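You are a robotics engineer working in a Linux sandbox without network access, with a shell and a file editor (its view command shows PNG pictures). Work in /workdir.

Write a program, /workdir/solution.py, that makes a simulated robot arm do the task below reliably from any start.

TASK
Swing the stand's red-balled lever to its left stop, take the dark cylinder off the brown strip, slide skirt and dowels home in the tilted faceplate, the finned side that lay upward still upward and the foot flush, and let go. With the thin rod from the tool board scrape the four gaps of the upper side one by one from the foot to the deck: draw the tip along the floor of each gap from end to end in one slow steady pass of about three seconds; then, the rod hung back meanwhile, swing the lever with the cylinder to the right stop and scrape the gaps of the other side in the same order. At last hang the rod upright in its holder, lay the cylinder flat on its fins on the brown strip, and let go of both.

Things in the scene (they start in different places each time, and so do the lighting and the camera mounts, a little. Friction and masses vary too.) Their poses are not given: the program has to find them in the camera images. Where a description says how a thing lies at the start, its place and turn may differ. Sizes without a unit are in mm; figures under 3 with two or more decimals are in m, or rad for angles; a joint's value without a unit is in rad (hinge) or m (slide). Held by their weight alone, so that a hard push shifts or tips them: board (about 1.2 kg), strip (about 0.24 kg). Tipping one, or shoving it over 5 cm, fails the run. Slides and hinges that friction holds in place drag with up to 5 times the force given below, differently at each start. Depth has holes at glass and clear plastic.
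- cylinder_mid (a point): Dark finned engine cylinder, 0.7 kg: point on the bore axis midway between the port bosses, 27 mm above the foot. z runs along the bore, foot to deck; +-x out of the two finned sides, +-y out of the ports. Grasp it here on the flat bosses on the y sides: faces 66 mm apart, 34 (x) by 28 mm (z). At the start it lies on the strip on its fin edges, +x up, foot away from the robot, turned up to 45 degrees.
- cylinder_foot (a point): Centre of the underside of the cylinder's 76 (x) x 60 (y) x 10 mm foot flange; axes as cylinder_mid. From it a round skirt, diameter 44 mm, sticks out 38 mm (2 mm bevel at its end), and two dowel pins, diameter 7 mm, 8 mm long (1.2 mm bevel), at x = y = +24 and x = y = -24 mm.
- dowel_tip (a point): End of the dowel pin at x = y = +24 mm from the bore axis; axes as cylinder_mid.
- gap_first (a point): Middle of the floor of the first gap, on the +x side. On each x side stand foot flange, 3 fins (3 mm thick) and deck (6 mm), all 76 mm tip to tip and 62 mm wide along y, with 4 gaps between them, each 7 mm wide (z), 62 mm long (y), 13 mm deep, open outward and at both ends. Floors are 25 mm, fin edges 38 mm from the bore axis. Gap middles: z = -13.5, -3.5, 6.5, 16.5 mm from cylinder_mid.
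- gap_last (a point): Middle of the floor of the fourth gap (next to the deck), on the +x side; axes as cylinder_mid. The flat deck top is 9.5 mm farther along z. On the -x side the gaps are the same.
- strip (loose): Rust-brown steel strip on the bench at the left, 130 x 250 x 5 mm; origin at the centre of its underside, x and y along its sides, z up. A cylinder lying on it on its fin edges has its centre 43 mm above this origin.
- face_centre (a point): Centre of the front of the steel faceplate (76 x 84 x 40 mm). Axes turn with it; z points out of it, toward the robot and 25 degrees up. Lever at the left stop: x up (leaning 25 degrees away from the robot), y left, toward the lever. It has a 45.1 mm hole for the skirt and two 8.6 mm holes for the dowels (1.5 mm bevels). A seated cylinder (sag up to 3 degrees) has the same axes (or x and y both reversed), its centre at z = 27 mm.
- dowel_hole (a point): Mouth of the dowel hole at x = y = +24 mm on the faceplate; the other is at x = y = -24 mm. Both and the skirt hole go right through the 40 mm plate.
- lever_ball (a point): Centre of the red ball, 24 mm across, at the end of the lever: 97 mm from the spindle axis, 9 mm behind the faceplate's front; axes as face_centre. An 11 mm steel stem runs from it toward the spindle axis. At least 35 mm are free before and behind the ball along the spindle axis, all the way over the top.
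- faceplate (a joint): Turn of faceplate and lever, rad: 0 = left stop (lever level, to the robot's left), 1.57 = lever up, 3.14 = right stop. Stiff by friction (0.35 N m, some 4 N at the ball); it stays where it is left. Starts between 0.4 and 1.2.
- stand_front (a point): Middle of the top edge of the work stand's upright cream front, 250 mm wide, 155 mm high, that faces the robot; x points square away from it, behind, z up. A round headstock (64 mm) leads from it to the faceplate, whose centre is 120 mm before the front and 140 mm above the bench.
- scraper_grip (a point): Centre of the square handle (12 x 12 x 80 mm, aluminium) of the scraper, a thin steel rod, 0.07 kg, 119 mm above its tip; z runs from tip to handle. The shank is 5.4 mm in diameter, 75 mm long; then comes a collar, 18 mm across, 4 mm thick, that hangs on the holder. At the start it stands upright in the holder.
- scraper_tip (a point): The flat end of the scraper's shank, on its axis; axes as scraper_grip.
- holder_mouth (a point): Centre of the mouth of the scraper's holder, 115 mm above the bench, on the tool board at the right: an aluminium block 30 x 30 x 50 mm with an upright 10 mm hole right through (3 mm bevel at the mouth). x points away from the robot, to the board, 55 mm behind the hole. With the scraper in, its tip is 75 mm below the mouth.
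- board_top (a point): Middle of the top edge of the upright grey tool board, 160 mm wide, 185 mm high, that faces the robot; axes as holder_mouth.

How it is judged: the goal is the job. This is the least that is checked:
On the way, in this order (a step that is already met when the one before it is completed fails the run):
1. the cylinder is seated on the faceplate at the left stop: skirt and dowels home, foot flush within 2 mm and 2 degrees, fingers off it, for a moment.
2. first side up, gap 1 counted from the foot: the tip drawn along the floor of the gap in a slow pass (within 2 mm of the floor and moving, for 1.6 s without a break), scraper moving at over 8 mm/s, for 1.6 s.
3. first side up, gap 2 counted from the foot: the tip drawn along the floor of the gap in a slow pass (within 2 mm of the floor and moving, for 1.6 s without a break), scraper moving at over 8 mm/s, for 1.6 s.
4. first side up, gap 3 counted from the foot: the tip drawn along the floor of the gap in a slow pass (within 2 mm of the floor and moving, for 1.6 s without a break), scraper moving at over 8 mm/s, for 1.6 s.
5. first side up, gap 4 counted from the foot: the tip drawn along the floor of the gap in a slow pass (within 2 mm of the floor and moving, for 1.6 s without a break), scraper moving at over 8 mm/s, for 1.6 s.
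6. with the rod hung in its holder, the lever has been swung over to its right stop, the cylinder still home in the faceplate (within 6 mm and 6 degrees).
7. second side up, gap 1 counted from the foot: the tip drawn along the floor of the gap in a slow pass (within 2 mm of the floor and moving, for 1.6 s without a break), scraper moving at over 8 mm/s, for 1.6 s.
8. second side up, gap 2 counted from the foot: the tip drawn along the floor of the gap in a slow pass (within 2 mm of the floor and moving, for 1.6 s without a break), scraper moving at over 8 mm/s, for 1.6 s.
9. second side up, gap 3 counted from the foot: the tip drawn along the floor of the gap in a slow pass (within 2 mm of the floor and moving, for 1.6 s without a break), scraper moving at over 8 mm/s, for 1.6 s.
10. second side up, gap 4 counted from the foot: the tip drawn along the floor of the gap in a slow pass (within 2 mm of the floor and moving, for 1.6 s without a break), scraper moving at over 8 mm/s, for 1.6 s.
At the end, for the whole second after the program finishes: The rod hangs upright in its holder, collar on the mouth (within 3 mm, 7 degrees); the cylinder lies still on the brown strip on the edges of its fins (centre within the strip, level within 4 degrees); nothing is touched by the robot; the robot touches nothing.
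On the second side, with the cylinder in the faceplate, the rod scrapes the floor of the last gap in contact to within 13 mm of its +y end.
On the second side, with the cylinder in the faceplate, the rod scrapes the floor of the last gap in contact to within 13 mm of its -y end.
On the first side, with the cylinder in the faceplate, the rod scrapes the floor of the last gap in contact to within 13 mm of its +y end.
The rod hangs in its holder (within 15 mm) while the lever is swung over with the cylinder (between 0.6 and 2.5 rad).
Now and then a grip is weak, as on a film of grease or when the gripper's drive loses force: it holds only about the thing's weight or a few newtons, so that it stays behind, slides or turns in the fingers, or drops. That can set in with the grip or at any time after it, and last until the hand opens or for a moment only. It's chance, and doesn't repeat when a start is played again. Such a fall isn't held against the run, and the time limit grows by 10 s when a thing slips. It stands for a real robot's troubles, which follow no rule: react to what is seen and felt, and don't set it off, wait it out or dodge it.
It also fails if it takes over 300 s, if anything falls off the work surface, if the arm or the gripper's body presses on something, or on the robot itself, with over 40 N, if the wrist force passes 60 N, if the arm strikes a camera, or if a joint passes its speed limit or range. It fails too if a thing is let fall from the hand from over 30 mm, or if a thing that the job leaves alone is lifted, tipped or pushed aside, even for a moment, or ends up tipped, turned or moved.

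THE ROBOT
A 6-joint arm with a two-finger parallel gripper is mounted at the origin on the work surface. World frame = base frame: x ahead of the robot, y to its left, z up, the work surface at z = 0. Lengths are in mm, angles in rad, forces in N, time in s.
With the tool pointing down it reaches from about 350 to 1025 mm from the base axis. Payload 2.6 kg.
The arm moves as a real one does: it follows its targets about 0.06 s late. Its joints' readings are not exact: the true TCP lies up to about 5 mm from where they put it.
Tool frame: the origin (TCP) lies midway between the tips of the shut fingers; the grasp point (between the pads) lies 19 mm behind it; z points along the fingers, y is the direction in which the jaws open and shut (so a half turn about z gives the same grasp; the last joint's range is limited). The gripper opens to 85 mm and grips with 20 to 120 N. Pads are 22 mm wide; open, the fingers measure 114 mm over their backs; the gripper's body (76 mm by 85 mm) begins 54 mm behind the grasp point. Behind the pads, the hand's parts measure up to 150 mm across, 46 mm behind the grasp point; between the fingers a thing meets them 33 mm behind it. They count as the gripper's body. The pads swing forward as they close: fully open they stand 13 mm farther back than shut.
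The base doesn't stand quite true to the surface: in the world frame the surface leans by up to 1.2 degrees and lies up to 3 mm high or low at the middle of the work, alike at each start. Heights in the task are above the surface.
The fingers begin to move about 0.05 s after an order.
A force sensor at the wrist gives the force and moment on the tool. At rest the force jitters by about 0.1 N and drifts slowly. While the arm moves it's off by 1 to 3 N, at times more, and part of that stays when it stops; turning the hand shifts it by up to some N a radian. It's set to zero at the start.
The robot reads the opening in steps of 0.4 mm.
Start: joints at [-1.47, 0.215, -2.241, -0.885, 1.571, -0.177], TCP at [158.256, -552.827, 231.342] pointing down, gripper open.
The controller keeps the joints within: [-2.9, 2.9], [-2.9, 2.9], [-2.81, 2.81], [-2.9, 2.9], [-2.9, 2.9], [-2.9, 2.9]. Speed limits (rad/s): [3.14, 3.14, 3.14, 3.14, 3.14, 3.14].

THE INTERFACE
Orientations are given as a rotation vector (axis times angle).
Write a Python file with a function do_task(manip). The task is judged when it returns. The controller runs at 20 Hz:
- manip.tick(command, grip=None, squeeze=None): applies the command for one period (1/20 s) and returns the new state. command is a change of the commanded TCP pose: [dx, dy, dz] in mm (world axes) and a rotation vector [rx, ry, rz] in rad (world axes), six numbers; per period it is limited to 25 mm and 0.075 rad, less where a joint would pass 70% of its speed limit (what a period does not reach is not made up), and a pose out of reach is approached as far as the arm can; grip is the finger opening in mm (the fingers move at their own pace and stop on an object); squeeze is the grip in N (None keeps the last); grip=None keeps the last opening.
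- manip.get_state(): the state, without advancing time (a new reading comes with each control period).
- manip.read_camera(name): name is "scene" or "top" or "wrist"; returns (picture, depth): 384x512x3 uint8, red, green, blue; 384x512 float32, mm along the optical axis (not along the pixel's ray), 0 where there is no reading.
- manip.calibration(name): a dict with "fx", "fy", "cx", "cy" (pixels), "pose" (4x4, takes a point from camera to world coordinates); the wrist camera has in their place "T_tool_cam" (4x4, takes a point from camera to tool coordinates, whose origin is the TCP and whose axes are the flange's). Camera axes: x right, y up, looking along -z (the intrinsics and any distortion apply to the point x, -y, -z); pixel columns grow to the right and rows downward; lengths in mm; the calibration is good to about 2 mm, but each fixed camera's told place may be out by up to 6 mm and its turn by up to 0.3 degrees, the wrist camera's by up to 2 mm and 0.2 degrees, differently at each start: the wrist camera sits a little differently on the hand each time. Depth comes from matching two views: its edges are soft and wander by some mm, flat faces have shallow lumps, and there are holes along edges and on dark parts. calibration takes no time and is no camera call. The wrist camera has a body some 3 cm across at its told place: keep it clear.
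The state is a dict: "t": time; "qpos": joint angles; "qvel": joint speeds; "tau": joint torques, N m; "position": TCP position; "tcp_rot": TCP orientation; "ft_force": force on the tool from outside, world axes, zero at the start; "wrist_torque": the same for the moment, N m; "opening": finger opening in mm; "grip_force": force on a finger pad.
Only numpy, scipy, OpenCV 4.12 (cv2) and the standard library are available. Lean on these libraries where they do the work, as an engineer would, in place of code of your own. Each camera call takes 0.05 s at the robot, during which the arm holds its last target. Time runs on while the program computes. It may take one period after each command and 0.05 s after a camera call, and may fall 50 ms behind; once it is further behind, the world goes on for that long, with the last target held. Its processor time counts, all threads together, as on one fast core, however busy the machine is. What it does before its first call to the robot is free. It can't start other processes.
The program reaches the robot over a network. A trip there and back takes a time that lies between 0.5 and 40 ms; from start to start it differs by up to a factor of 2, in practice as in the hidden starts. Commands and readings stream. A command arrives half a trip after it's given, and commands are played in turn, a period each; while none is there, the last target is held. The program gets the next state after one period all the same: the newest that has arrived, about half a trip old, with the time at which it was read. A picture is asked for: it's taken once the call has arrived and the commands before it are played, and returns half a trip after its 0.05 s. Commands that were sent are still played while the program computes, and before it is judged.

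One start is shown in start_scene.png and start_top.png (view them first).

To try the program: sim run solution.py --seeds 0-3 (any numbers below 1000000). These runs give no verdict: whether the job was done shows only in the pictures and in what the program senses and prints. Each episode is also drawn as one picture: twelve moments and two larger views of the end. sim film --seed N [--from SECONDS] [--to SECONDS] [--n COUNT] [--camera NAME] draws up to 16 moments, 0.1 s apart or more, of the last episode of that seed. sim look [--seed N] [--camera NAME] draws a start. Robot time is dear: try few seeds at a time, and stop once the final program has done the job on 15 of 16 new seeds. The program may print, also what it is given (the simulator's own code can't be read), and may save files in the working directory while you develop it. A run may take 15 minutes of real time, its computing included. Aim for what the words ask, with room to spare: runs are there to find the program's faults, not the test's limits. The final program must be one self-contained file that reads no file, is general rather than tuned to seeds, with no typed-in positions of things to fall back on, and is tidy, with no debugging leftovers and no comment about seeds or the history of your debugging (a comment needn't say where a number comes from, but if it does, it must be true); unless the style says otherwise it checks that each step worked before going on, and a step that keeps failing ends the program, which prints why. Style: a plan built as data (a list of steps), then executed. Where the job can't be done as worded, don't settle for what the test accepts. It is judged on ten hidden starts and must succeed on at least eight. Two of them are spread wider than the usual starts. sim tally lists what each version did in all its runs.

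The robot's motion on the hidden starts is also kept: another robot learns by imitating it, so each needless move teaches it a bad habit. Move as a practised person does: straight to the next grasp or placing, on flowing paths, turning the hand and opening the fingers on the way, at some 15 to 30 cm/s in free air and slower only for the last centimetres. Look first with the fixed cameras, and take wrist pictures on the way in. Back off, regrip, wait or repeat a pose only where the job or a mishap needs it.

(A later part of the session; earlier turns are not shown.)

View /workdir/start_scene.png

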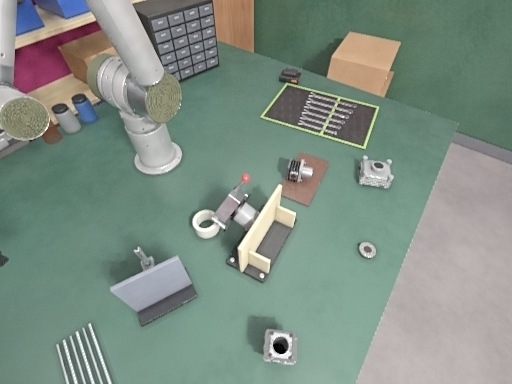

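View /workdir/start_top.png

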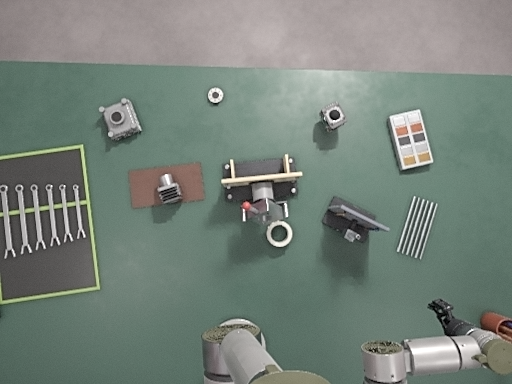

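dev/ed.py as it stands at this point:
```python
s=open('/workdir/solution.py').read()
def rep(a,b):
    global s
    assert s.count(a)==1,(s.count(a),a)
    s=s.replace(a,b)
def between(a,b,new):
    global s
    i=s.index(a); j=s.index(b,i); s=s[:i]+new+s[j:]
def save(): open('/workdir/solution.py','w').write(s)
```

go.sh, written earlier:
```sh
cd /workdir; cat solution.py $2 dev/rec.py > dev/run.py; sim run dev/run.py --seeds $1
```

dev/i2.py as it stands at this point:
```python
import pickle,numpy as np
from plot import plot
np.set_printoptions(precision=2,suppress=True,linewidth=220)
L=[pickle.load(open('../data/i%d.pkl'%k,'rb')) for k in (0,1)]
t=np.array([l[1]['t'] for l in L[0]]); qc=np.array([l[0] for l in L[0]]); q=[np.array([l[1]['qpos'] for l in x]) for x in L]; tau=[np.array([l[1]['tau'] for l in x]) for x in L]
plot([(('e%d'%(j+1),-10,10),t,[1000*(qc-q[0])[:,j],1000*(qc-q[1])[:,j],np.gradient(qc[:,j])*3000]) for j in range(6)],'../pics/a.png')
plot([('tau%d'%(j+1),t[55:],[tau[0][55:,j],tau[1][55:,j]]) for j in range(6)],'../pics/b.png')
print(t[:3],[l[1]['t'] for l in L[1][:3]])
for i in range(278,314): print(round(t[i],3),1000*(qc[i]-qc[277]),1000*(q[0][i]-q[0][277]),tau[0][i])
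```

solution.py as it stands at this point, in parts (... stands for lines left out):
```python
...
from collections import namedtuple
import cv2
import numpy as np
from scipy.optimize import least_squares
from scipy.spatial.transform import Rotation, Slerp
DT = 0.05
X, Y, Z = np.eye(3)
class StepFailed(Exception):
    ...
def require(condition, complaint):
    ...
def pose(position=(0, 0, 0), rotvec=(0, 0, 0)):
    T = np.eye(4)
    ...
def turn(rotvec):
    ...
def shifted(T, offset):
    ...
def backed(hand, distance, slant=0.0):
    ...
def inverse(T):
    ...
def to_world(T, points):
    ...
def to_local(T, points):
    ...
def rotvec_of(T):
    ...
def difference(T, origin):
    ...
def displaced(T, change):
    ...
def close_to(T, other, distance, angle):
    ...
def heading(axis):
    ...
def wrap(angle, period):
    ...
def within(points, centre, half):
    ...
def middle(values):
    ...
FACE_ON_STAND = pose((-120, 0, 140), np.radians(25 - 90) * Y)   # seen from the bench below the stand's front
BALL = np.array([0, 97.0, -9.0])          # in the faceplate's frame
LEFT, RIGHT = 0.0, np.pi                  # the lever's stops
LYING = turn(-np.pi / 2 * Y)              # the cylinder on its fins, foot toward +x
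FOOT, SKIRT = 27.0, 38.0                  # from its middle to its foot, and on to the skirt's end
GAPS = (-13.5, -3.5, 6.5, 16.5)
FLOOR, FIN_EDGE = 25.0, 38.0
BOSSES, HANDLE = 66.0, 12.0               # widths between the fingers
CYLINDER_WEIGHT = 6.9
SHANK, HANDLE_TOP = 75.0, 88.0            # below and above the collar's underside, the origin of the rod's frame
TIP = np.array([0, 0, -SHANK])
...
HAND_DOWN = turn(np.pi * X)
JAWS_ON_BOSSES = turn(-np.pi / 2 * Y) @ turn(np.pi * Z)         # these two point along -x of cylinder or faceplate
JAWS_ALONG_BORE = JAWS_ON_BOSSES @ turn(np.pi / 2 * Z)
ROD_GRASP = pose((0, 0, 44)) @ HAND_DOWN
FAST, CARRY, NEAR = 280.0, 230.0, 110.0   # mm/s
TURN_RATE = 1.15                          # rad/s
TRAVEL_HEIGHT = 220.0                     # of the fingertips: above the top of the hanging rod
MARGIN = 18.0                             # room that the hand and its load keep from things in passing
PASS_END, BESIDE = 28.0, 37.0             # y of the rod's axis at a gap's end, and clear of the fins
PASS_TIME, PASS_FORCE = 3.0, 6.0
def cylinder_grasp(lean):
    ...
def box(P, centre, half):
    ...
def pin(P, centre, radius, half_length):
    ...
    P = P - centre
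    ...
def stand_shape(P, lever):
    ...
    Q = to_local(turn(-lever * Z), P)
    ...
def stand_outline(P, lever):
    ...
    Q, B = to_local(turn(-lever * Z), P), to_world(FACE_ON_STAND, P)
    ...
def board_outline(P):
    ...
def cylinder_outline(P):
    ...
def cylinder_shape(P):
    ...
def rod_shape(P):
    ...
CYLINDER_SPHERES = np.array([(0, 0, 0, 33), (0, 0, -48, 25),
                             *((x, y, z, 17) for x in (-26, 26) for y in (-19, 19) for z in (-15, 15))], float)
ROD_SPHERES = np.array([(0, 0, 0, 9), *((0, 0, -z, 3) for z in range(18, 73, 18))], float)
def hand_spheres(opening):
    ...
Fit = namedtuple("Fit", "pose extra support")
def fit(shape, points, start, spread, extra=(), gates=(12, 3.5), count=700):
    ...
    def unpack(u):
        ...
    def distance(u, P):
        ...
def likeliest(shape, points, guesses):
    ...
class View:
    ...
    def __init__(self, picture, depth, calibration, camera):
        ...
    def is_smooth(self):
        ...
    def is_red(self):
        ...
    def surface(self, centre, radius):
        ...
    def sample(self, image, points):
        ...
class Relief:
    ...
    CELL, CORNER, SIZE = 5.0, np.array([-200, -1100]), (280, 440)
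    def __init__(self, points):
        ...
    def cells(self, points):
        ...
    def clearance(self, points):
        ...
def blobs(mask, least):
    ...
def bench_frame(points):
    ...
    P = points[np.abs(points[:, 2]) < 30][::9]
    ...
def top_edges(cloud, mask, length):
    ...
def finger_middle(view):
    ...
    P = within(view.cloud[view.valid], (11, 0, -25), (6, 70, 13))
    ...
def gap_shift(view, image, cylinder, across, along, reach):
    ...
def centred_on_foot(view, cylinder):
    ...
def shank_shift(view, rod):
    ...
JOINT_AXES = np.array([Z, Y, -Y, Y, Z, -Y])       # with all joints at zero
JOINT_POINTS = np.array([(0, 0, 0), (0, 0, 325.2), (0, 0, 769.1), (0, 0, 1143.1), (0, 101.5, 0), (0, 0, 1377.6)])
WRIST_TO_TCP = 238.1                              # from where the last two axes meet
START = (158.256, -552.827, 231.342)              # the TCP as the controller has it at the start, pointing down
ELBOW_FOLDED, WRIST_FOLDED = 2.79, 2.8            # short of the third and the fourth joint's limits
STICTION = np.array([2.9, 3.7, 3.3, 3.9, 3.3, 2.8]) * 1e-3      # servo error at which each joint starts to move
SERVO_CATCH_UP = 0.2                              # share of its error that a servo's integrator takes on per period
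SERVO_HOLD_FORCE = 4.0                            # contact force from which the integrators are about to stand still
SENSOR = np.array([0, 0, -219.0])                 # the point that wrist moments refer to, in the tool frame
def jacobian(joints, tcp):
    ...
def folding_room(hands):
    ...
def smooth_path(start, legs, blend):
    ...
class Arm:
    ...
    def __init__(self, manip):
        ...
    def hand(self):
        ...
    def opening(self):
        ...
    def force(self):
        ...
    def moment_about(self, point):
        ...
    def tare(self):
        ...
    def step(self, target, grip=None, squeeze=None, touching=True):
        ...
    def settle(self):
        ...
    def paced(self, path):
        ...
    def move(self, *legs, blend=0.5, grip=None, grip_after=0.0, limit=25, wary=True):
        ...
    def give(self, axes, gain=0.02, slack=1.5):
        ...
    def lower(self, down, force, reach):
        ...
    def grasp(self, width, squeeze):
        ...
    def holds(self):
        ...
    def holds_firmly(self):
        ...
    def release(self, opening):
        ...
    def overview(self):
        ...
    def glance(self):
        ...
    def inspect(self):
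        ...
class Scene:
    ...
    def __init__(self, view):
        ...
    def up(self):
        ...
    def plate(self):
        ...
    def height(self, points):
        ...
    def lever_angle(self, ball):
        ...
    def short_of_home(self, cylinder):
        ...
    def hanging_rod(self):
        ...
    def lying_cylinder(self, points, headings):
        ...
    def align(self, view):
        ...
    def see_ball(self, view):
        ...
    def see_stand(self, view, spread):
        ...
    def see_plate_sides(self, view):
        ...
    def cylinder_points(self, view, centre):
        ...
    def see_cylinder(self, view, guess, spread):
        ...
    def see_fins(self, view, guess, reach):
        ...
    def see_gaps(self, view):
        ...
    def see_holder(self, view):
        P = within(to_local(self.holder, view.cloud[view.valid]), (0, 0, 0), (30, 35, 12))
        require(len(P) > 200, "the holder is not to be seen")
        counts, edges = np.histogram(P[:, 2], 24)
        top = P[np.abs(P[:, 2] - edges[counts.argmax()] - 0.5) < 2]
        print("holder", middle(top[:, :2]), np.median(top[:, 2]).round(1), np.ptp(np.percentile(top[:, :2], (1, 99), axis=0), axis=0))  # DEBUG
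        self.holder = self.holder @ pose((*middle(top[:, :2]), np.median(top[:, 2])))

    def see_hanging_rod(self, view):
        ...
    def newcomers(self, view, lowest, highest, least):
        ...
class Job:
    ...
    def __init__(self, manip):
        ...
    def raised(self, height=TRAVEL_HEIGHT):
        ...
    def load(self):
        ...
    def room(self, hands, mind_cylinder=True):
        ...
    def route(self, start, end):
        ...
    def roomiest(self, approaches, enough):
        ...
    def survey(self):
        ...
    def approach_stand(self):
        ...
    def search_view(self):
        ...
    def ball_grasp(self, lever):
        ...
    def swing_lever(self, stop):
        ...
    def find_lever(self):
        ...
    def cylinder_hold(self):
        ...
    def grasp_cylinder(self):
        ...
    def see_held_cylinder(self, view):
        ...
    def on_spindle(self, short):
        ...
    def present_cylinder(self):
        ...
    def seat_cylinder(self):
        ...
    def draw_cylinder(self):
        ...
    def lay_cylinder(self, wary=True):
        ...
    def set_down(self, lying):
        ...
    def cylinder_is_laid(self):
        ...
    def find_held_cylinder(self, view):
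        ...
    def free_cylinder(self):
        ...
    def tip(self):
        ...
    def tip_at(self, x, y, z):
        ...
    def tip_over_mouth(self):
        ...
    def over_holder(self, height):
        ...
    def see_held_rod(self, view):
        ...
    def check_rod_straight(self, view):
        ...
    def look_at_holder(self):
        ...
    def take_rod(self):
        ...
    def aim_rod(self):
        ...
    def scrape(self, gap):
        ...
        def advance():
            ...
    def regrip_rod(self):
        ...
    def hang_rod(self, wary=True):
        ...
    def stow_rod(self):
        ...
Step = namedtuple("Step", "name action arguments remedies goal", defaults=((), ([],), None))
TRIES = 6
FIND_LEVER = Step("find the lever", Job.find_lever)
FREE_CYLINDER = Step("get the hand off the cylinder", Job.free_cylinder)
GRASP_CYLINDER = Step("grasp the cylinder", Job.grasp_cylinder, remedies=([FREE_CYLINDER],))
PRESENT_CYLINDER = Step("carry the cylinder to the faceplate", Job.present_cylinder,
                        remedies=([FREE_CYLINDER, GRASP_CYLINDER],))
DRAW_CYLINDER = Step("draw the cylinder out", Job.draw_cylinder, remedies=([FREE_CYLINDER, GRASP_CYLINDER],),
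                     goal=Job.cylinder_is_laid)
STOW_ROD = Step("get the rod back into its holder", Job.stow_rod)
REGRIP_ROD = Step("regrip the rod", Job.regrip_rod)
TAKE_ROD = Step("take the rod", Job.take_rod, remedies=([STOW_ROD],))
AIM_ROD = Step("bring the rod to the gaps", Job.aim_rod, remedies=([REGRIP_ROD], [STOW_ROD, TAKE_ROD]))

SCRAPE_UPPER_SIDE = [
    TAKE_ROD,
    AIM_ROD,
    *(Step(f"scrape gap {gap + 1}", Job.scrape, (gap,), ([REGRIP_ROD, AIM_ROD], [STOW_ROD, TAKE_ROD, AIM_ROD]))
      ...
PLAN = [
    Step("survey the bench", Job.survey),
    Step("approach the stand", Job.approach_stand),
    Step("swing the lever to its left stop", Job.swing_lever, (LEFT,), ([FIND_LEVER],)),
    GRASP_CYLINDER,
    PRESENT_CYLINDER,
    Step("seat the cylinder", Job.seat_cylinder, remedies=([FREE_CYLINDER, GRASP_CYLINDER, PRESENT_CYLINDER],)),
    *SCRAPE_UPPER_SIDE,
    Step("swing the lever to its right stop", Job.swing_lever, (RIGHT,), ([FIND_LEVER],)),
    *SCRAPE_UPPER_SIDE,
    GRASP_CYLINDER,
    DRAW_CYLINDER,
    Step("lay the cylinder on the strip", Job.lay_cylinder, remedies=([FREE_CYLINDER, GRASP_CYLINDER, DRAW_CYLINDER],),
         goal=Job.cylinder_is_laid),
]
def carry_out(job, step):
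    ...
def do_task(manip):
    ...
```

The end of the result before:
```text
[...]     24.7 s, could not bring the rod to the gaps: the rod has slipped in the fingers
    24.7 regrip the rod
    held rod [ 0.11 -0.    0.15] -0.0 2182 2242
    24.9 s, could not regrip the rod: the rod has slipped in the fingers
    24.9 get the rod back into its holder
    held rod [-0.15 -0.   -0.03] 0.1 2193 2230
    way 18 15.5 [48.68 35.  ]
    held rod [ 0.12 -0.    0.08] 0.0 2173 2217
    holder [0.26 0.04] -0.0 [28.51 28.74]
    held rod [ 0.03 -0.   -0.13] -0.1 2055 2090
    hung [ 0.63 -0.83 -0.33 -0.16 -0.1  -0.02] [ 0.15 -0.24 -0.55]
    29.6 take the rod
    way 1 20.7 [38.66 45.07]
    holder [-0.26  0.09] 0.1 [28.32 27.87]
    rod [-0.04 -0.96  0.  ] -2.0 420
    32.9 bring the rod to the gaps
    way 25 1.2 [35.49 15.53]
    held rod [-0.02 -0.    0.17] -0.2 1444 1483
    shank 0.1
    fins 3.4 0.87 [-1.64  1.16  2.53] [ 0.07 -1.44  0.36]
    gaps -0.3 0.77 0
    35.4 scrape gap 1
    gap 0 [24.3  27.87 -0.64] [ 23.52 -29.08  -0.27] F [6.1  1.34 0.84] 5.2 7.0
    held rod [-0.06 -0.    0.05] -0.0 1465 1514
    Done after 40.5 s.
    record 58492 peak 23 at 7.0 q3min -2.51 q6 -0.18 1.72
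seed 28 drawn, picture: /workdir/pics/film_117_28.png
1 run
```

```bash
cd /workdir/dev && python3 - <<'E'
from ed import *
rep('''        self.holder = self.holder @ pose((*middle(top[:, :2]), np.median(top[:, 2])))
''','''        # Each edge tells where the centre is. If they disagree, the hand hides the one that is farther off.
        by_edge = np.percentile(top[:, :2], (1, 99), axis=0).T + (14, -14)
        centre = [c.mean() if np.ptp(c) < 2.5 else min(c, key=abs) for c in by_edge]
        self.holder = self.holder @ pose((*centre, np.median(top[:, 2])))
''')
save()
E
cp ../solution.py debug_solution.py; for k in 27 29; do printf "SIDE=0; SL=-4\n" > x6.py; bash go.sh $k "dev/x6.py dev/x5.py" > out$k.txt 2>&1; sed -n '2p;/take the rod/,$p' out$k.txt | grep -vE "way|held" | cut -c1-150; done
```

```text
  peaks (forces smoothed over 0.04 s; joint_speed as a share of its limit): {'wrist_N': 20.26, 'joint_speed': 0.45}
    17.4 take the rod
    holder [-1.2  -5.78] 0.6 [27.8  28.36]
    rod [-1.64 -0.36  0.  ] -38.4 264
    tilted [ -0.   -22.41  -0.  ]
    22.3 bring the rod to the gaps
    24.9 s, could not bring the rod to the gaps: the rod has slipped in the fingers
    24.9 regrip the rod
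    24.9 s, could not regrip the rod: the rod has slipped in the fingers
    24.9 get the rod back into its holder
    holder [ 0.26 -3.37] -0.5 [26.46 20.07]
    hung [ 0.32  0.62  0.23  0.22 -0.08  0.01] [-0.72 -0.46 -0.41]
    29.3 take the rod
    holder [ 0.54 -0.47] 1.0 [26.86 27.69]
    rod [-2.28 -1.52  0.  ] -3.3 462
    32.5 bring the rod to the gaps
    shank 0.0
    fins 2.3 0.89 [-2.21  1.68  1.5 ] [ 0.02 -1.48  0.13]
    gaps -0.4 0.79 0
    35.1 scrape gap 1
    gap 0 [24.78 27.85 -0.69] [ 24.27 -29.39  -0.16] F [6.4  0.77 1.01] 5.6 7.4
    Done after 40.1 s.
    record 16510 peak 21 at 7.5 q3min -2.46 q6 -0.18 1.88
seed 27 drawn, picture: /workdir/pics/film_118_27.png
1 run
  peaks (forces smoothed over 0.04 s; joint_speed as a share of its limit): {'wrist_N': 28.21, 'joint_speed': 0.5}
    17.6 take the rod
    holder [-0.29 -5.74] 0.8 [28.26 27.81]
    rod [-1.8  -0.63  0.  ] -28.2 313
    tilted [ -0.   -22.46  -0.  ]
    22.4 bring the rod to the gaps
    25.0 s, could not bring the rod to the gaps: the rod has slipped in the fingers
    25.0 regrip the rod
    25.1 s, could not regrip the rod: the rod has slipped in the fingers
    25.1 get the rod back into its holder
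    holder [-0.72 -4.88] -0.9 [26.72 15.33]
    hung [ 0.59 -0.93  0.22 -0.21 -0.13 -0.04] [ 0.24 -1.15  1.99]
    29.8 take the rod
    holder [ 1.2  -1.24] 1.7 [28.3  28.33]
    rod [-0.29  0.62  0.  ] 2.7 418
    33.1 bring the rod to the gaps
    shank 0.5
    fins 0.2 0.89 [-1.85  2.35 -0.37] [-0.08 -1.03 -0.54]
    gaps 0.1 0.8 0
    35.7 scrape gap 1
    gap 0 [24.72 27.62 -0.62] [ 24.25 -28.53  -0.72] F [6.19 1.53 0.59] 4.3 12.3
    Done after 40.7 s.
    record 44815 peak 29 at 7.1 q3min -2.67 q6 -0.18 1.67
seed 29 drawn, picture: /workdir/pics/film_119_29.png
1 run
```

```bash
cd /workdir && sed '/# DEBUG/d' dev/debug_solution.py > solution.py && awk 'length>120{print "long",FNR}' solution.py; python3 - <<'E'
import ast,re
s=open('/workdir/solution.py').read(); t=ast.parse(s)
for n in ast.walk(t):
    if isinstance(n,ast.FunctionDef):
        if len(re.findall(r'\b%s\b'%n.name,s))<2 and n.name not in('do_task',): print('unused fn',n.name)
        st={x.id for x in ast.walk(n) if isinstance(x,ast.Name) and isinstance(x.ctx,ast.Store)}|{a.arg for a in n.args.args}; ld={x.id for x in ast.walk(n) if isinstance(x,ast.Name) and isinstance(x.ctx,ast.Load)}
        if st-ld-{'_','self'}: print(n.name,st-ld)
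print([m for m in set(re.findall(r'(?:self|arm|scene|Job)\.(\w+)',s)) if not re.search(r'def %s\b|\.%s\b[^=\n]*=|\.%s,'%(m,m,m),s)])
E
sed -n '/# -- the rod/,/^# -----/p' solution.py
```

```text
['CELL', 'CORNER']
    # -- the rod

    def tip(self):
        """The rod's tip in the frame of the seated cylinder."""
        return to_local(self.work, to_world(self.arm.hand @ self.held, TIP))

    def tip_at(self, x, y, z):
        """The hand's pose that puts the rod's tip at a point of the seated cylinder."""
        return self.work @ pose((x, y, z)) @ JAWS_ALONG_BORE @ pose(-to_world(self.held, TIP))

    def tip_over_mouth(self):
        """The height of the rod's tip above the holder's mouth; infinite if it is somewhere else."""
        x, y, z = to_local(self.scene.holder, to_world(self.arm.hand @ self.held, TIP))
        return z if np.hypot(x, y) < 20 else np.inf

    def over_holder(self, height):
        """The hand's pose with the held rod upright over the holder, its collar so high above the mouth."""
        return self.scene.hanging_rod() @ pose(height * Z) @ inverse(self.held)

    def see_held_rod(self, view):
        """Update the rod's pose in the hand, however it has slid or turned; returns how far its tip has moved."""
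        hand, before = self.arm.hand, self.held
        slot = within(to_local(hand, view.cloud[view.valid]), (0, 0, -8), (55, 4, 62))      # between the fingers
        slot = slot[board_outline(to_local(self.scene.holder, to_world(hand, slot))) > 4]
        require(len(slot) > 300, "the rod is not to be seen in the hand")
        # The handle's near face shows as a line, and the last points along that are the handle's top.
        dx, dz, x, z = cv2.fitLine(slot[:, ::2].astype(np.float32), cv2.DIST_WELSCH, 1, 0.01, 0.001).ravel()
        axis = pose((x, before[1, 3], z), wrap(np.arctan2(dx, dz), np.pi) * Y) @ HAND_DOWN @ pose(-HANDLE / 2 * X)
        along = within(to_local(axis, slot), (0, 0, 0), (8, 10, 200))[:, 2]
        seen = fit(rod_shape, slot, axis @ pose((np.percentile(along, 98) - HANDLE_TOP) * Z), (3, 0, 3, 0, 0.05, 0),
                   gates=(3, 1.5), count=400)
        require(seen.support > 0.5 * len(slot), "the rod is not to be seen in the hand")
        self.held = seen.pose
        return np.linalg.norm(to_world(self.held, TIP) - to_world(before, TIP))

    def check_rod_straight(self, view):
        self.see_held_rod(view)
        require(close_to(self.held, inverse(ROD_GRASP), 15, 0.1), "the rod has slipped in the fingers")

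    def look_at_holder(self):
        arm, scene = self.arm, self.scene
        hover = scene.hanging_rod() @ pose((HANDLE_TOP + 22) * Z) @ HAND_DOWN
        clear = self.raised()
        arm.move((clear, CARRY), *self.route(clear, hover), grip=36, grip_after=0.6)
        view = arm.inspect()
        scene.see_holder(view)
        return scene.see_hanging_rod(view)

    def take_rod(self):
        arm = self.arm
        rod = self.look_at_holder()
        self.rod_hangs = False
        require(rod is not None, "the rod is not in its holder")
        arm.move((backed(rod @ ROD_GRASP, 42), NEAR), (rod @ ROD_GRASP, NEAR), blend=0.4)
        arm.settle()
        self.held = inverse(ROD_GRASP)
        arm.grasp(HANDLE, 90)

    def aim_rod(self):
        """Bring the rod over the left end of the gaps, where the camera sees both it and them."""
        arm, scene = self.arm, self.scene
        self.work = scene.face @ pose(FOOT * Z)
        hover = self.tip_at(FIN_EDGE + 14, BESIDE, GAPS[0])
        if self.tip_over_mouth() < 20:
            out = shifted(arm.target, (35 - self.tip_over_mouth()) * scene.up)
            arm.move((out, 170), *self.route(out, hover))
        elif np.linalg.norm(self.tip()) < 75:
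            arm.move((self.tip_at(FIN_EDGE + 14, *self.tip()[1:]), 60), (hover, NEAR), blend=0.3)
        else:
            arm.move(*self.route(arm.target, hover))
        view = arm.inspect()
        self.check_rod_straight(view)
        self.held = self.held @ pose(shank_shift(view, arm.hand @ self.held) * Y)
        self.work = scene.see_gaps(view)

    def scrape(self, gap):
        """Enter a gap at its nearer end and draw the tip along its floor, out of the other end."""
        arm = self.arm
        normal, _, sideways = self.work[:3, :3].T
        way = -np.sign(self.tip()[1])
        x, y, z = FLOOR + 1.5, -way * PASS_END, GAPS[gap]

        def advance():
            arm.step(self.tip_at(x, y, z))
            require(arm.holds_firmly(), "the grip gave way")
            require(np.linalg.norm(arm.force) < 20, "the rod is caught")

        arm.tare()
        above = [(self.tip_at(FIN_EDGE + 3, -way * BESIDE, z), 70)] if self.tip()[0] > FIN_EDGE else []
        arm.move(*above, (self.tip_at(x + 1, -way * BESIDE, z), 50), (self.tip_at(x, y, z), 30), blend=0.2, limit=12)
        while arm.force @ normal < 2.5:
            x -= 0.4
            advance()
            require(x > FLOOR - 10, "the tip does not meet the floor")
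        floor, adrift = self.tip()[0], 0
        while way * y < PASS_END + 2:
            pressing = arm.force @ normal
            x += np.interp(pressing - PASS_FORCE, (-6, -2, 12), (-0.25, -0.05, 0.3))
            y += way * 2 * PASS_END * DT / PASS_TIME
            z += arm.give(sideways, slack=2) @ sideways
            advance()
            adrift = adrift + 1 if pressing < 1.5 else 0
            require(adrift < 14 and self.tip()[0] > floor - 3, "the tip has lost the floor")
        arm.move((self.tip_at(floor + 2, way * BESIDE, z), 35), blend=0.15)
        held = self.held
        require(self.see_held_rod(arm.glance()) < 5, "the rod has slipped in the fingers")
        self.held, self.work = held, self.work @ pose((floor - FLOOR) * X)

    def regrip_rod(self):
        """Take a fresh grip if the rod stands on the floor of a gap, and check that it is fit to go on with."""
        arm = self.arm
        require(arm.holds(), "the rod has fallen")
        self.check_rod_straight(arm.glance())
        x, y, _ = self.tip()
        if x < FLOOR + 3 and abs(y) < PASS_END + 2:
            arm.release(20)
            arm.grasp(HANDLE, 90)
        require(arm.holds_firmly(), "the grip is still weak")

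    def hang_rod(self, wary=True):
        arm, scene = self.arm, self.scene
        if self.tip_over_mouth() > -8:
            clear = shifted(arm.target, 35 * (arm.target @ self.held)[:3, 2])
            arm.move((clear, NEAR), *self.route(clear, self.over_holder(SHANK + 35)),
                     (self.over_holder(SHANK + 12), NEAR), wary=wary)
            view = arm.inspect()
            self.see_held_rod(view)
            scene.see_holder(view)
        height = SHANK + self.tip_over_mouth()
        stages = [(h, v) for h, v in ((SHANK + 4, 70), (SHANK - 5, 32), (12, NEAR), (3, 45)) if h < height]
        if stages:
            arm.move(*((self.over_holder(h), v) for h, v in stages), blend=0.3, limit=8, wary=False)
        arm.lower(-scene.up, 2.5, 7)
        self.see_held_rod(arm.glance())
        require(close_to(arm.hand @ self.held, scene.hanging_rod(), 6, 0.12), "the rod is not down in its holder")
        arm.release(36)
        self.held, self.rod_hangs = None, True

    def stow_rod(self):
        """After a mishap: have the rod hanging in its holder and the hand off it."""
        arm = self.arm
        if arm.holds():
            self.see_held_rod(arm.glance())
            self.hang_rod(wary=False)
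            return
        arm.grip = self.held = None
        self.rod_hangs = self.look_at_holder() is not None
        require(self.rod_hangs, "the rod has fallen")


# ---------------------------------------------------------------- the plan
```

```bash
cd /workdir && sim run solution.py --seeds 300-307 > dev/f4.txt 2>&1; sed 's/(forces.*limit)//' dev/f4.txt | grep -vE "printed|drawn"; sim tally | tail -1
```

```text
seed 300: ran (110.17 s, 1.39 s of it while the program computed)
  peaks : {'wrist_N': 32.84, 'joint_speed': 0.36}
    63.5 s, could not scrape gap 1: the grip gave way
    64.9 s, could not regrip the rod: the fingers have no firm hold
    Done after 108.8 s.
seed 301: ran (97.56 s, 1.57 s of it while the program computed)
  peaks : {'wrist_N': 32.53, 'joint_speed': 0.37}
    Done after 96.2 s.
seed 302: ran (96.95 s, 1.17 s of it while the program computed)
  peaks : {'wrist_N': 28.22, 'joint_speed': 0.37}
    Done after 95.5 s.
seed 303: ran (98.03 s, 1.29 s of it while the program computed)
  peaks : {'wrist_N': 26.71, 'joint_speed': 0.52}
    Done after 96.7 s.
seed 304: ran (99.39 s, 1.29 s of it while the program computed)
  peaks : {'wrist_N': 25.55, 'joint_speed': 0.37}
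    Done after 98.0 s.
seed 305: ran (97.85 s, 1.33 s of it while the program computed)
  peaks : {'wrist_N': 31.91, 'joint_speed': 0.36}
    Done after 96.4 s.
seed 306: ran (102.01 s, 1.34 s of it while the program computed)
  peaks : {'wrist_N': 29.1, 'joint_speed': 0.36}
    59.9 s, could not take the rod: the fingers have no firm hold
    65.2 s, could not bring the rod to the gaps: the grip gave way
    Done after 100.6 s.
seed 307: ran (100.09 s, 1.48 s of it while the program computed)
  peaks : {'wrist_N': 28.33, 'joint_speed': 0.37}
    Done after 98.7 s.
8 run
version 30, solution.py as it stands: 8 runs, on seeds 300-307; peak wrist force 33 N, highest fall 0 mm, largest shift of a thing to be left alone 0 mm
```

```bash
cd /workdir && sim run solution.py --seeds 308-315 > dev/f5.txt 2>&1; sed 's/(forces.*limit)//' dev/f5.txt | grep -vE "printed|drawn"; sim tally | tail -1; python3 - <<'E'
import cv2,re,numpy as np
fs=re.findall(r'picture: (\S+)',open('dev/f4.txt').read()+open('dev/f5.txt').read()); ims=[]
for f in fs:
    im=cv2.imread(f); a=cv2.resize(im[675:,:600],(240,180),interpolation=cv2.INTER_AREA); b=cv2.resize(im[790:1000,740:1090],(300,180),interpolation=cv2.INTER_AREA)
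    c=np.hstack([a,b]); cv2.putText(c,f[-7:-4],(4,30),0,.7,(0,255,255),2); ims.append(c)
cv2.imwrite('pics/a.png',np.vstack([np.hstack(ims[i*4:i*4+4]) for i in range(4)]))
E
```

View /workdir/pics/a.png

```text
seed 308: ran (99.6 s, 1.43 s of it while the program computed)
  peaks : {'wrist_N': 29.28, 'joint_speed': 0.4}
    63.8 s, could not bring the rod to the gaps: the grip gave way
    Done after 98.2 s.
seed 309: ran (97.4 s, 1.3 s of it while the program computed)
  peaks : {'wrist_N': 29.73, 'joint_speed': 0.36}
    Done after 96.0 s.
seed 310: ran (27.89 s, 0.65 s of it while the program computed)
  peaks : {'wrist_N': 29.89, 'joint_speed': 0.37}
    23.1 s, could not take the rod: the fingers have no firm hold
    23.8 s, could not get the rod back into its holder: the rod is not down in its holder
    24.5 s, could not get the rod back into its holder: the rod is not down in its holder
    25.1 s, could not get the rod back into its holder: the rod is not down in its holder
    25.8 s, could not get the rod back into its holder: the rod is not down in its holder
    26.6 s, could not get the rod back into its holder: the rod is not down in its holder
    Giving up: could not take the rod in 6 tries.
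seed 311: ran (95.61 s, 1.28 s of it while the program computed)
  peaks : {'wrist_N': 28.03, 'joint_speed': 0.36}
    Done after 94.2 s.
seed 312: ran (100.41 s, 1.45 s of it while the program computed)
  peaks : {'wrist_N': 27.74, 'joint_speed': 0.42}
    90.8 s, could not grasp the cylinder: the fingers have no firm hold
    Done after 99.0 s.
seed 313: ran (99.62 s, 0.97 s of it while the program computed)
  peaks : {'wrist_N': 25.91, 'joint_speed': 0.47}
    Done after 98.2 s.
seed 314: ran (96.46 s, 1.48 s of it while the program computed)
  peaks : {'wrist_N': 31.94, 'joint_speed': 0.47}
    Done after 95.1 s.
seed 315: ran (98.1 s, 1.18 s of it while the program computed)
  peaks : {'wrist_N': 30.03, 'joint_speed': 0.36}
    Done after 96.7 s.
8 run
version 30, solution.py as it stands: 16 runs, on seeds 300-315; peak wrist force 33 N, highest fall 0 mm, largest shift of a thing to be left alone 0 mm
```

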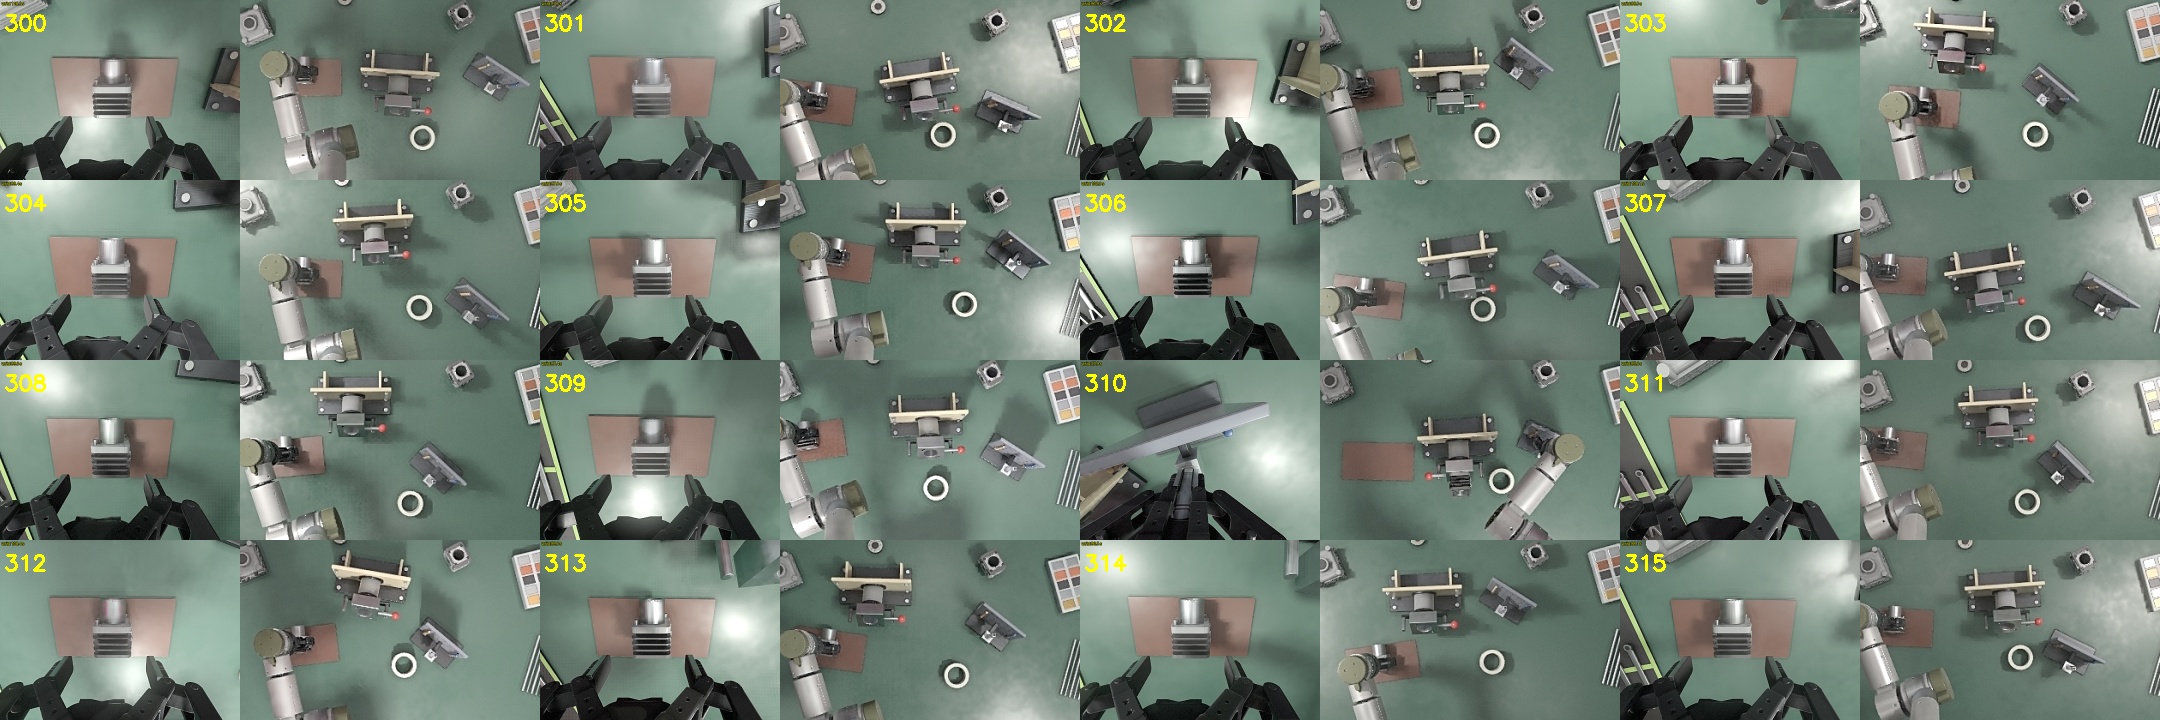

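```bash
cd /workdir/dev && cp debug_solution.py ../solution.py && python3 - <<'E'
from ed import *
import ed
between('''    def regrip_rod(''','''    def hang_rod''','''    def check_rod_grip(self):
        """After a mishap: make sure that the rod is still held well enough to go on with."""
        arm = self.arm
        require(arm.holds(), "the rod is not in the hand")
        self.check_rod_straight(arm.glance())
        require(arm.holds_firmly(), "the grip is still weak")

''')
rep('''REGRIP_ROD = Step("regrip the rod", Job.regrip_rod)''','''CHECK_ROD = Step("go on with this grip on the rod", Job.check_rod_grip)''')
ed.s=ed.s.replace("REGRIP_ROD","CHECK_ROD")
rep('''        if stages:
            arm.move(*((self.over_holder(h), v) for h, v in stages), blend=0.3, limit=8, wary=False)
        arm.lower(-scene.up, 2.5, 7)
''','''        if stages:
            arm.move(*((self.over_holder(h), v) for h, v in stages), blend=0.3, limit=8, wary=False)
            arm.lower(-scene.up, 2.5, 7)
''')
rep('''        require(close_to(arm.hand @ self.held, scene.hanging_rod(), 6, 0.12), "the rod is not down in its holder")
''','''        rod = inverse(scene.holder) @ arm.hand @ self.held
        require(np.linalg.norm(rod[:3, 3]) < 7 and rod[2, 2] > np.cos(0.12), "the rod is not down in its holder")
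''')
save()
E
cp ../solution.py debug_solution.py
cat > x7.py <<'E'
_n=[0]; _tr=Job.take_rod
def _take(job):
    _n[0]+=1; _tr(job)
    if _n[0]==1: raise StepFailed('TEST')
PLAN[6]=PLAN[6]._replace(action=_take)
E
echo 0 > count; echo '[["scrape",1,2.2,2,0.6,1]]' > faults.json; bash go.sh 310 "dev/x7.py dev/fault.py" > out.txt 2>&1;  sed -n '2p;/take the rod/,$p' out.txt | grep -vE "way [0-9]" | cut -c1-150
```

```text
  peaks (forces smoothed over 0.04 s; joint_speed as a share of its limit): {'wrist_N': 30.65, 'joint_speed': 0.37}
    17.2 take the rod
    holder [ 0.04 -5.85] 0.5 [27.7 28.3]
    rod [-2.01 -0.16  0.  ] 43.6 216
    22.2 s, could not take the rod: TEST
    22.2 get the rod back into its holder
    held rod [ 1.27 -0.   -0.6 ] -0.6 1375 1405
    held rod [-0.07 -0.   -0.1 ] 0.1 1376 1406
    hung [ 0.71  1.14 -0.87 -0.78 -0.45 43.38] [ 0.07 -0.5   0.68]
    22.6 take the rod
    holder [0.44 0.34] 0.2 [27.6  29.05]
    rod [-1.36 -0.45  0.  ] -49.4 303
    26.6 bring the rod to the gaps
    held rod [ 0.29 -0.   -1.8 ] -0.3 1390 1418
    shank 0.0
    fins 2.2 0.85 [-0.75  0.63  1.66] [-0.13 -1.    0.47]
    gaps 0.3 0.81 0
    29.5 scrape gap 1
    INJECT scrape 2.2 31.71
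    32.9 s, could not scrape gap 1: the grip gave way
    32.9 go on with this grip on the rod
    held rod [-1.98 -0.    0.59] 1.4 1344 1389
    33.0 s, could not go on with this grip on the rod: the grip is still weak
    33.0 get the rod back into its holder
    held rod [-0.33 -0.   -1.17] 0.4 1347 1380
    held rod [-0.24 -0.   -1.26] 0.3 1275 1322
    holder [-0.97  0.11] -0.6 [27.88 28.14]
    held rod [-0.15 -0.    0.29] 0.1 1263 1292
    hung [ 0.58 -0.66 -0.46  0.03 -0.09 -0.01] [-0.22  0.56  0.09]
    37.8 take the rod
    holder [ 0.77 -0.39] 0.7 [28.07 28.58]
    rod [-0.28  1.27  0.  ] 4.9 453
    40.8 bring the rod to the gaps
    held rod [ 0.11 -0.   -0.87] -0.5 1387 1417
    shank 0.0
    fins 1.7 0.89 [-0.62  0.75  1.74] [-0.11 -0.38  0.9 ]
    gaps 0.0 0.82 0
    43.5 scrape gap 1
    gap 0 [23.85 27.83 -0.72] [ 22.93 -29.25  -0.98] F [5.61 1.75 1.01] 0.5 8.0
    held rod [ 0.01 -0.   -0.02] -0.0 1360 1388
    Done after 48.7 s.
    record 74793 peak 27 at 7.2 q3min -2.69 q6 -0.30 1.58
seed 310 drawn, picture: /workdir/pics/film_136_310.png
1 run
```

```bash
cd /workdir && sed '/# DEBUG/d' dev/debug_solution.py > solution.py && awk 'length>120{print "long",FNR}' solution.py; sim run solution.py --seeds 400-407 > dev/f4.txt 2>&1; sed 's/(forces.*limit)//' dev/f4.txt | grep -vE "printed|drawn"; sim tally | tail -1
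```

```text
seed 400: ran (100.11 s, 1.24 s of it while the program computed)
  peaks : {'wrist_N': 23.65, 'joint_speed': 0.37}
    Done after 98.7 s.
seed 401: ran (98.37 s, 1.97 s of it while the program computed)
  peaks : {'wrist_N': 30.68, 'joint_speed': 0.37}
    Done after 97.0 s.
seed 402: ran (99.97 s, 1.45 s of it while the program computed)
  peaks : {'wrist_N': 28.34, 'joint_speed': 0.38}
    Done after 98.6 s.
seed 403: ran (100.86 s, 1.77 s of it while the program computed)
  peaks : {'wrist_N': 31.13, 'joint_speed': 0.36}
    59.9 s, could not take the rod: the fingers have no firm hold
    Done after 99.3 s.
seed 404: ran (99.64 s, 1.38 s of it while the program computed)
  peaks : {'wrist_N': 24.3, 'joint_speed': 0.37}
    Done after 98.3 s.
seed 405: ran (102.87 s, 1.35 s of it while the program computed)
  peaks : {'wrist_N': 26.47, 'joint_speed': 0.33}
    92.7 s, could not grasp the cylinder: the fingers have no firm hold
    Done after 101.5 s.
seed 406: ran (101.68 s, 1.5 s of it while the program computed)
  peaks : {'wrist_N': 32.22, 'joint_speed': 0.37}
    23.0 s, could not take the rod: the fingers have no firm hold
    Done after 100.3 s.
seed 407: ran (98.92 s, 1.11 s of it while the program computed)
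  peaks : {'wrist_N': 33.68, 'joint_speed': 0.36}
    Done after 97.5 s.
8 run
version 32, solution.py as it stands: 8 runs, on seeds 400-407; peak wrist force 34 N, highest fall 0 mm, largest shift of a thing to be left alone 0 mm
```

```bash
cd /workdir && sim run solution.py --seeds 408-415 > dev/f5.txt 2>&1; sed 's/(forces.*limit)//' dev/f5.txt | grep -vE "printed|drawn"; sim tally | tail -1; grep -nE "DEBUG|seed|open\(" solution.py; python3 - <<'E'
import cv2,re,numpy as np
fs=re.findall(r'picture: (\S+)',open('dev/f4.txt').read()+open('dev/f5.txt').read()); ims=[]
for f in fs:
    im=cv2.imread(f); a=cv2.resize(im[675:,:600],(240,180),interpolation=cv2.INTER_AREA); b=cv2.resize(im[790:1000,740:1090],(300,180),interpolation=cv2.INTER_AREA)
    c=np.hstack([a,b]); cv2.putText(c,f[-7:-4],(4,30),0,.7,(0,255,255),2); ims.append(c)
cv2.imwrite('pics/a.png',np.vstack([np.hstack(ims[i*4:i*4+4]) for i in range(4)]))
E
```

View /workdir/pics/a.png

```text
seed 408: ran (96.02 s, 1.12 s of it while the program computed)
  peaks : {'wrist_N': 24.85, 'joint_speed': 0.41}
    Done after 94.6 s.
seed 409: ran (95.84 s, 1.23 s of it while the program computed)
  peaks : {'wrist_N': 20.87, 'joint_speed': 0.35}
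    Done after 94.5 s.
seed 410: ran (97.07 s, 1.02 s of it while the program computed)
  peaks : {'wrist_N': 30.56, 'joint_speed': 0.49}
    Done after 95.7 s.
seed 411: ran (98.87 s, 1.5 s of it while the program computed)
  peaks : {'wrist_N': 33.25, 'joint_speed': 0.36}
    Done after 97.5 s.
seed 412: ran (96.7 s, 1.23 s of it while the program computed)
  peaks : {'wrist_N': 32.35, 'joint_speed': 0.37}
    Done after 95.3 s.
seed 413: ran (96.52 s, 1.35 s of it while the program computed)
  peaks : {'wrist_N': 24.11, 'joint_speed': 0.37}
    Done after 95.1 s.
seed 414: ran (96.19 s, 1.54 s of it while the program computed)
  peaks : {'wrist_N': 26.59, 'joint_speed': 0.37}
    Done after 94.8 s.
seed 415: ran (103.17 s, 1.33 s of it while the program computed)
  peaks : {'wrist_N': 28.73, 'joint_speed': 0.37}
    Done after 101.7 s.
8 run
version 32, solution.py as it stands: 16 runs, on seeds 400-415; peak wrist force 34 N, highest fall 0 mm, largest shift of a thing to be left alone 0 mm
```

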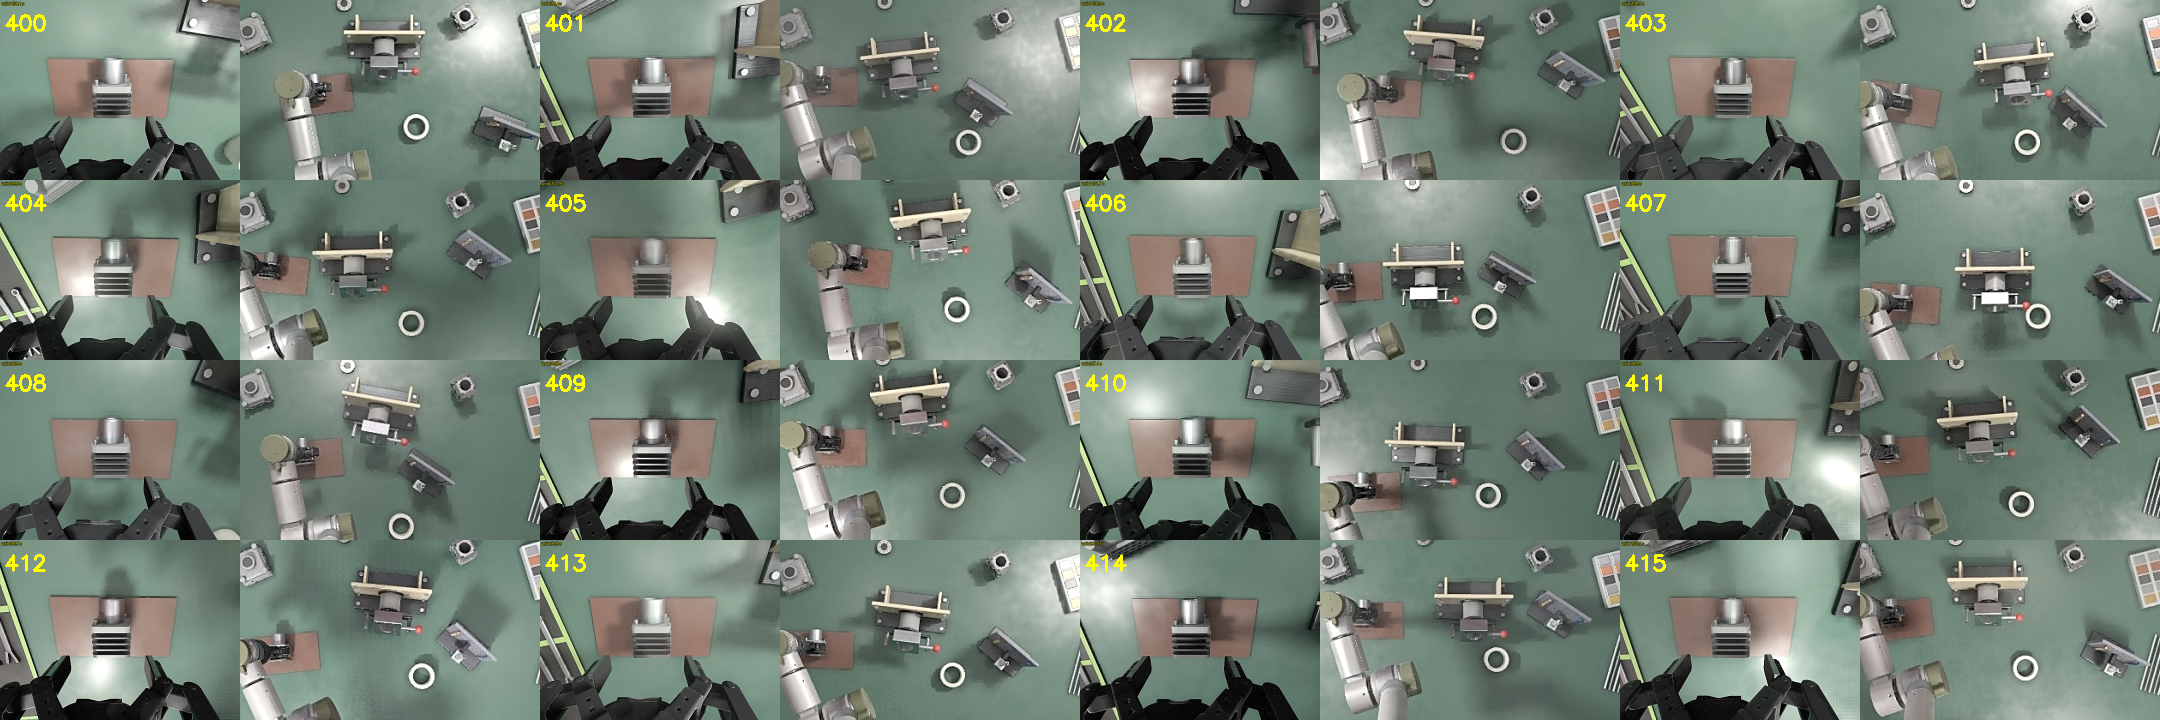

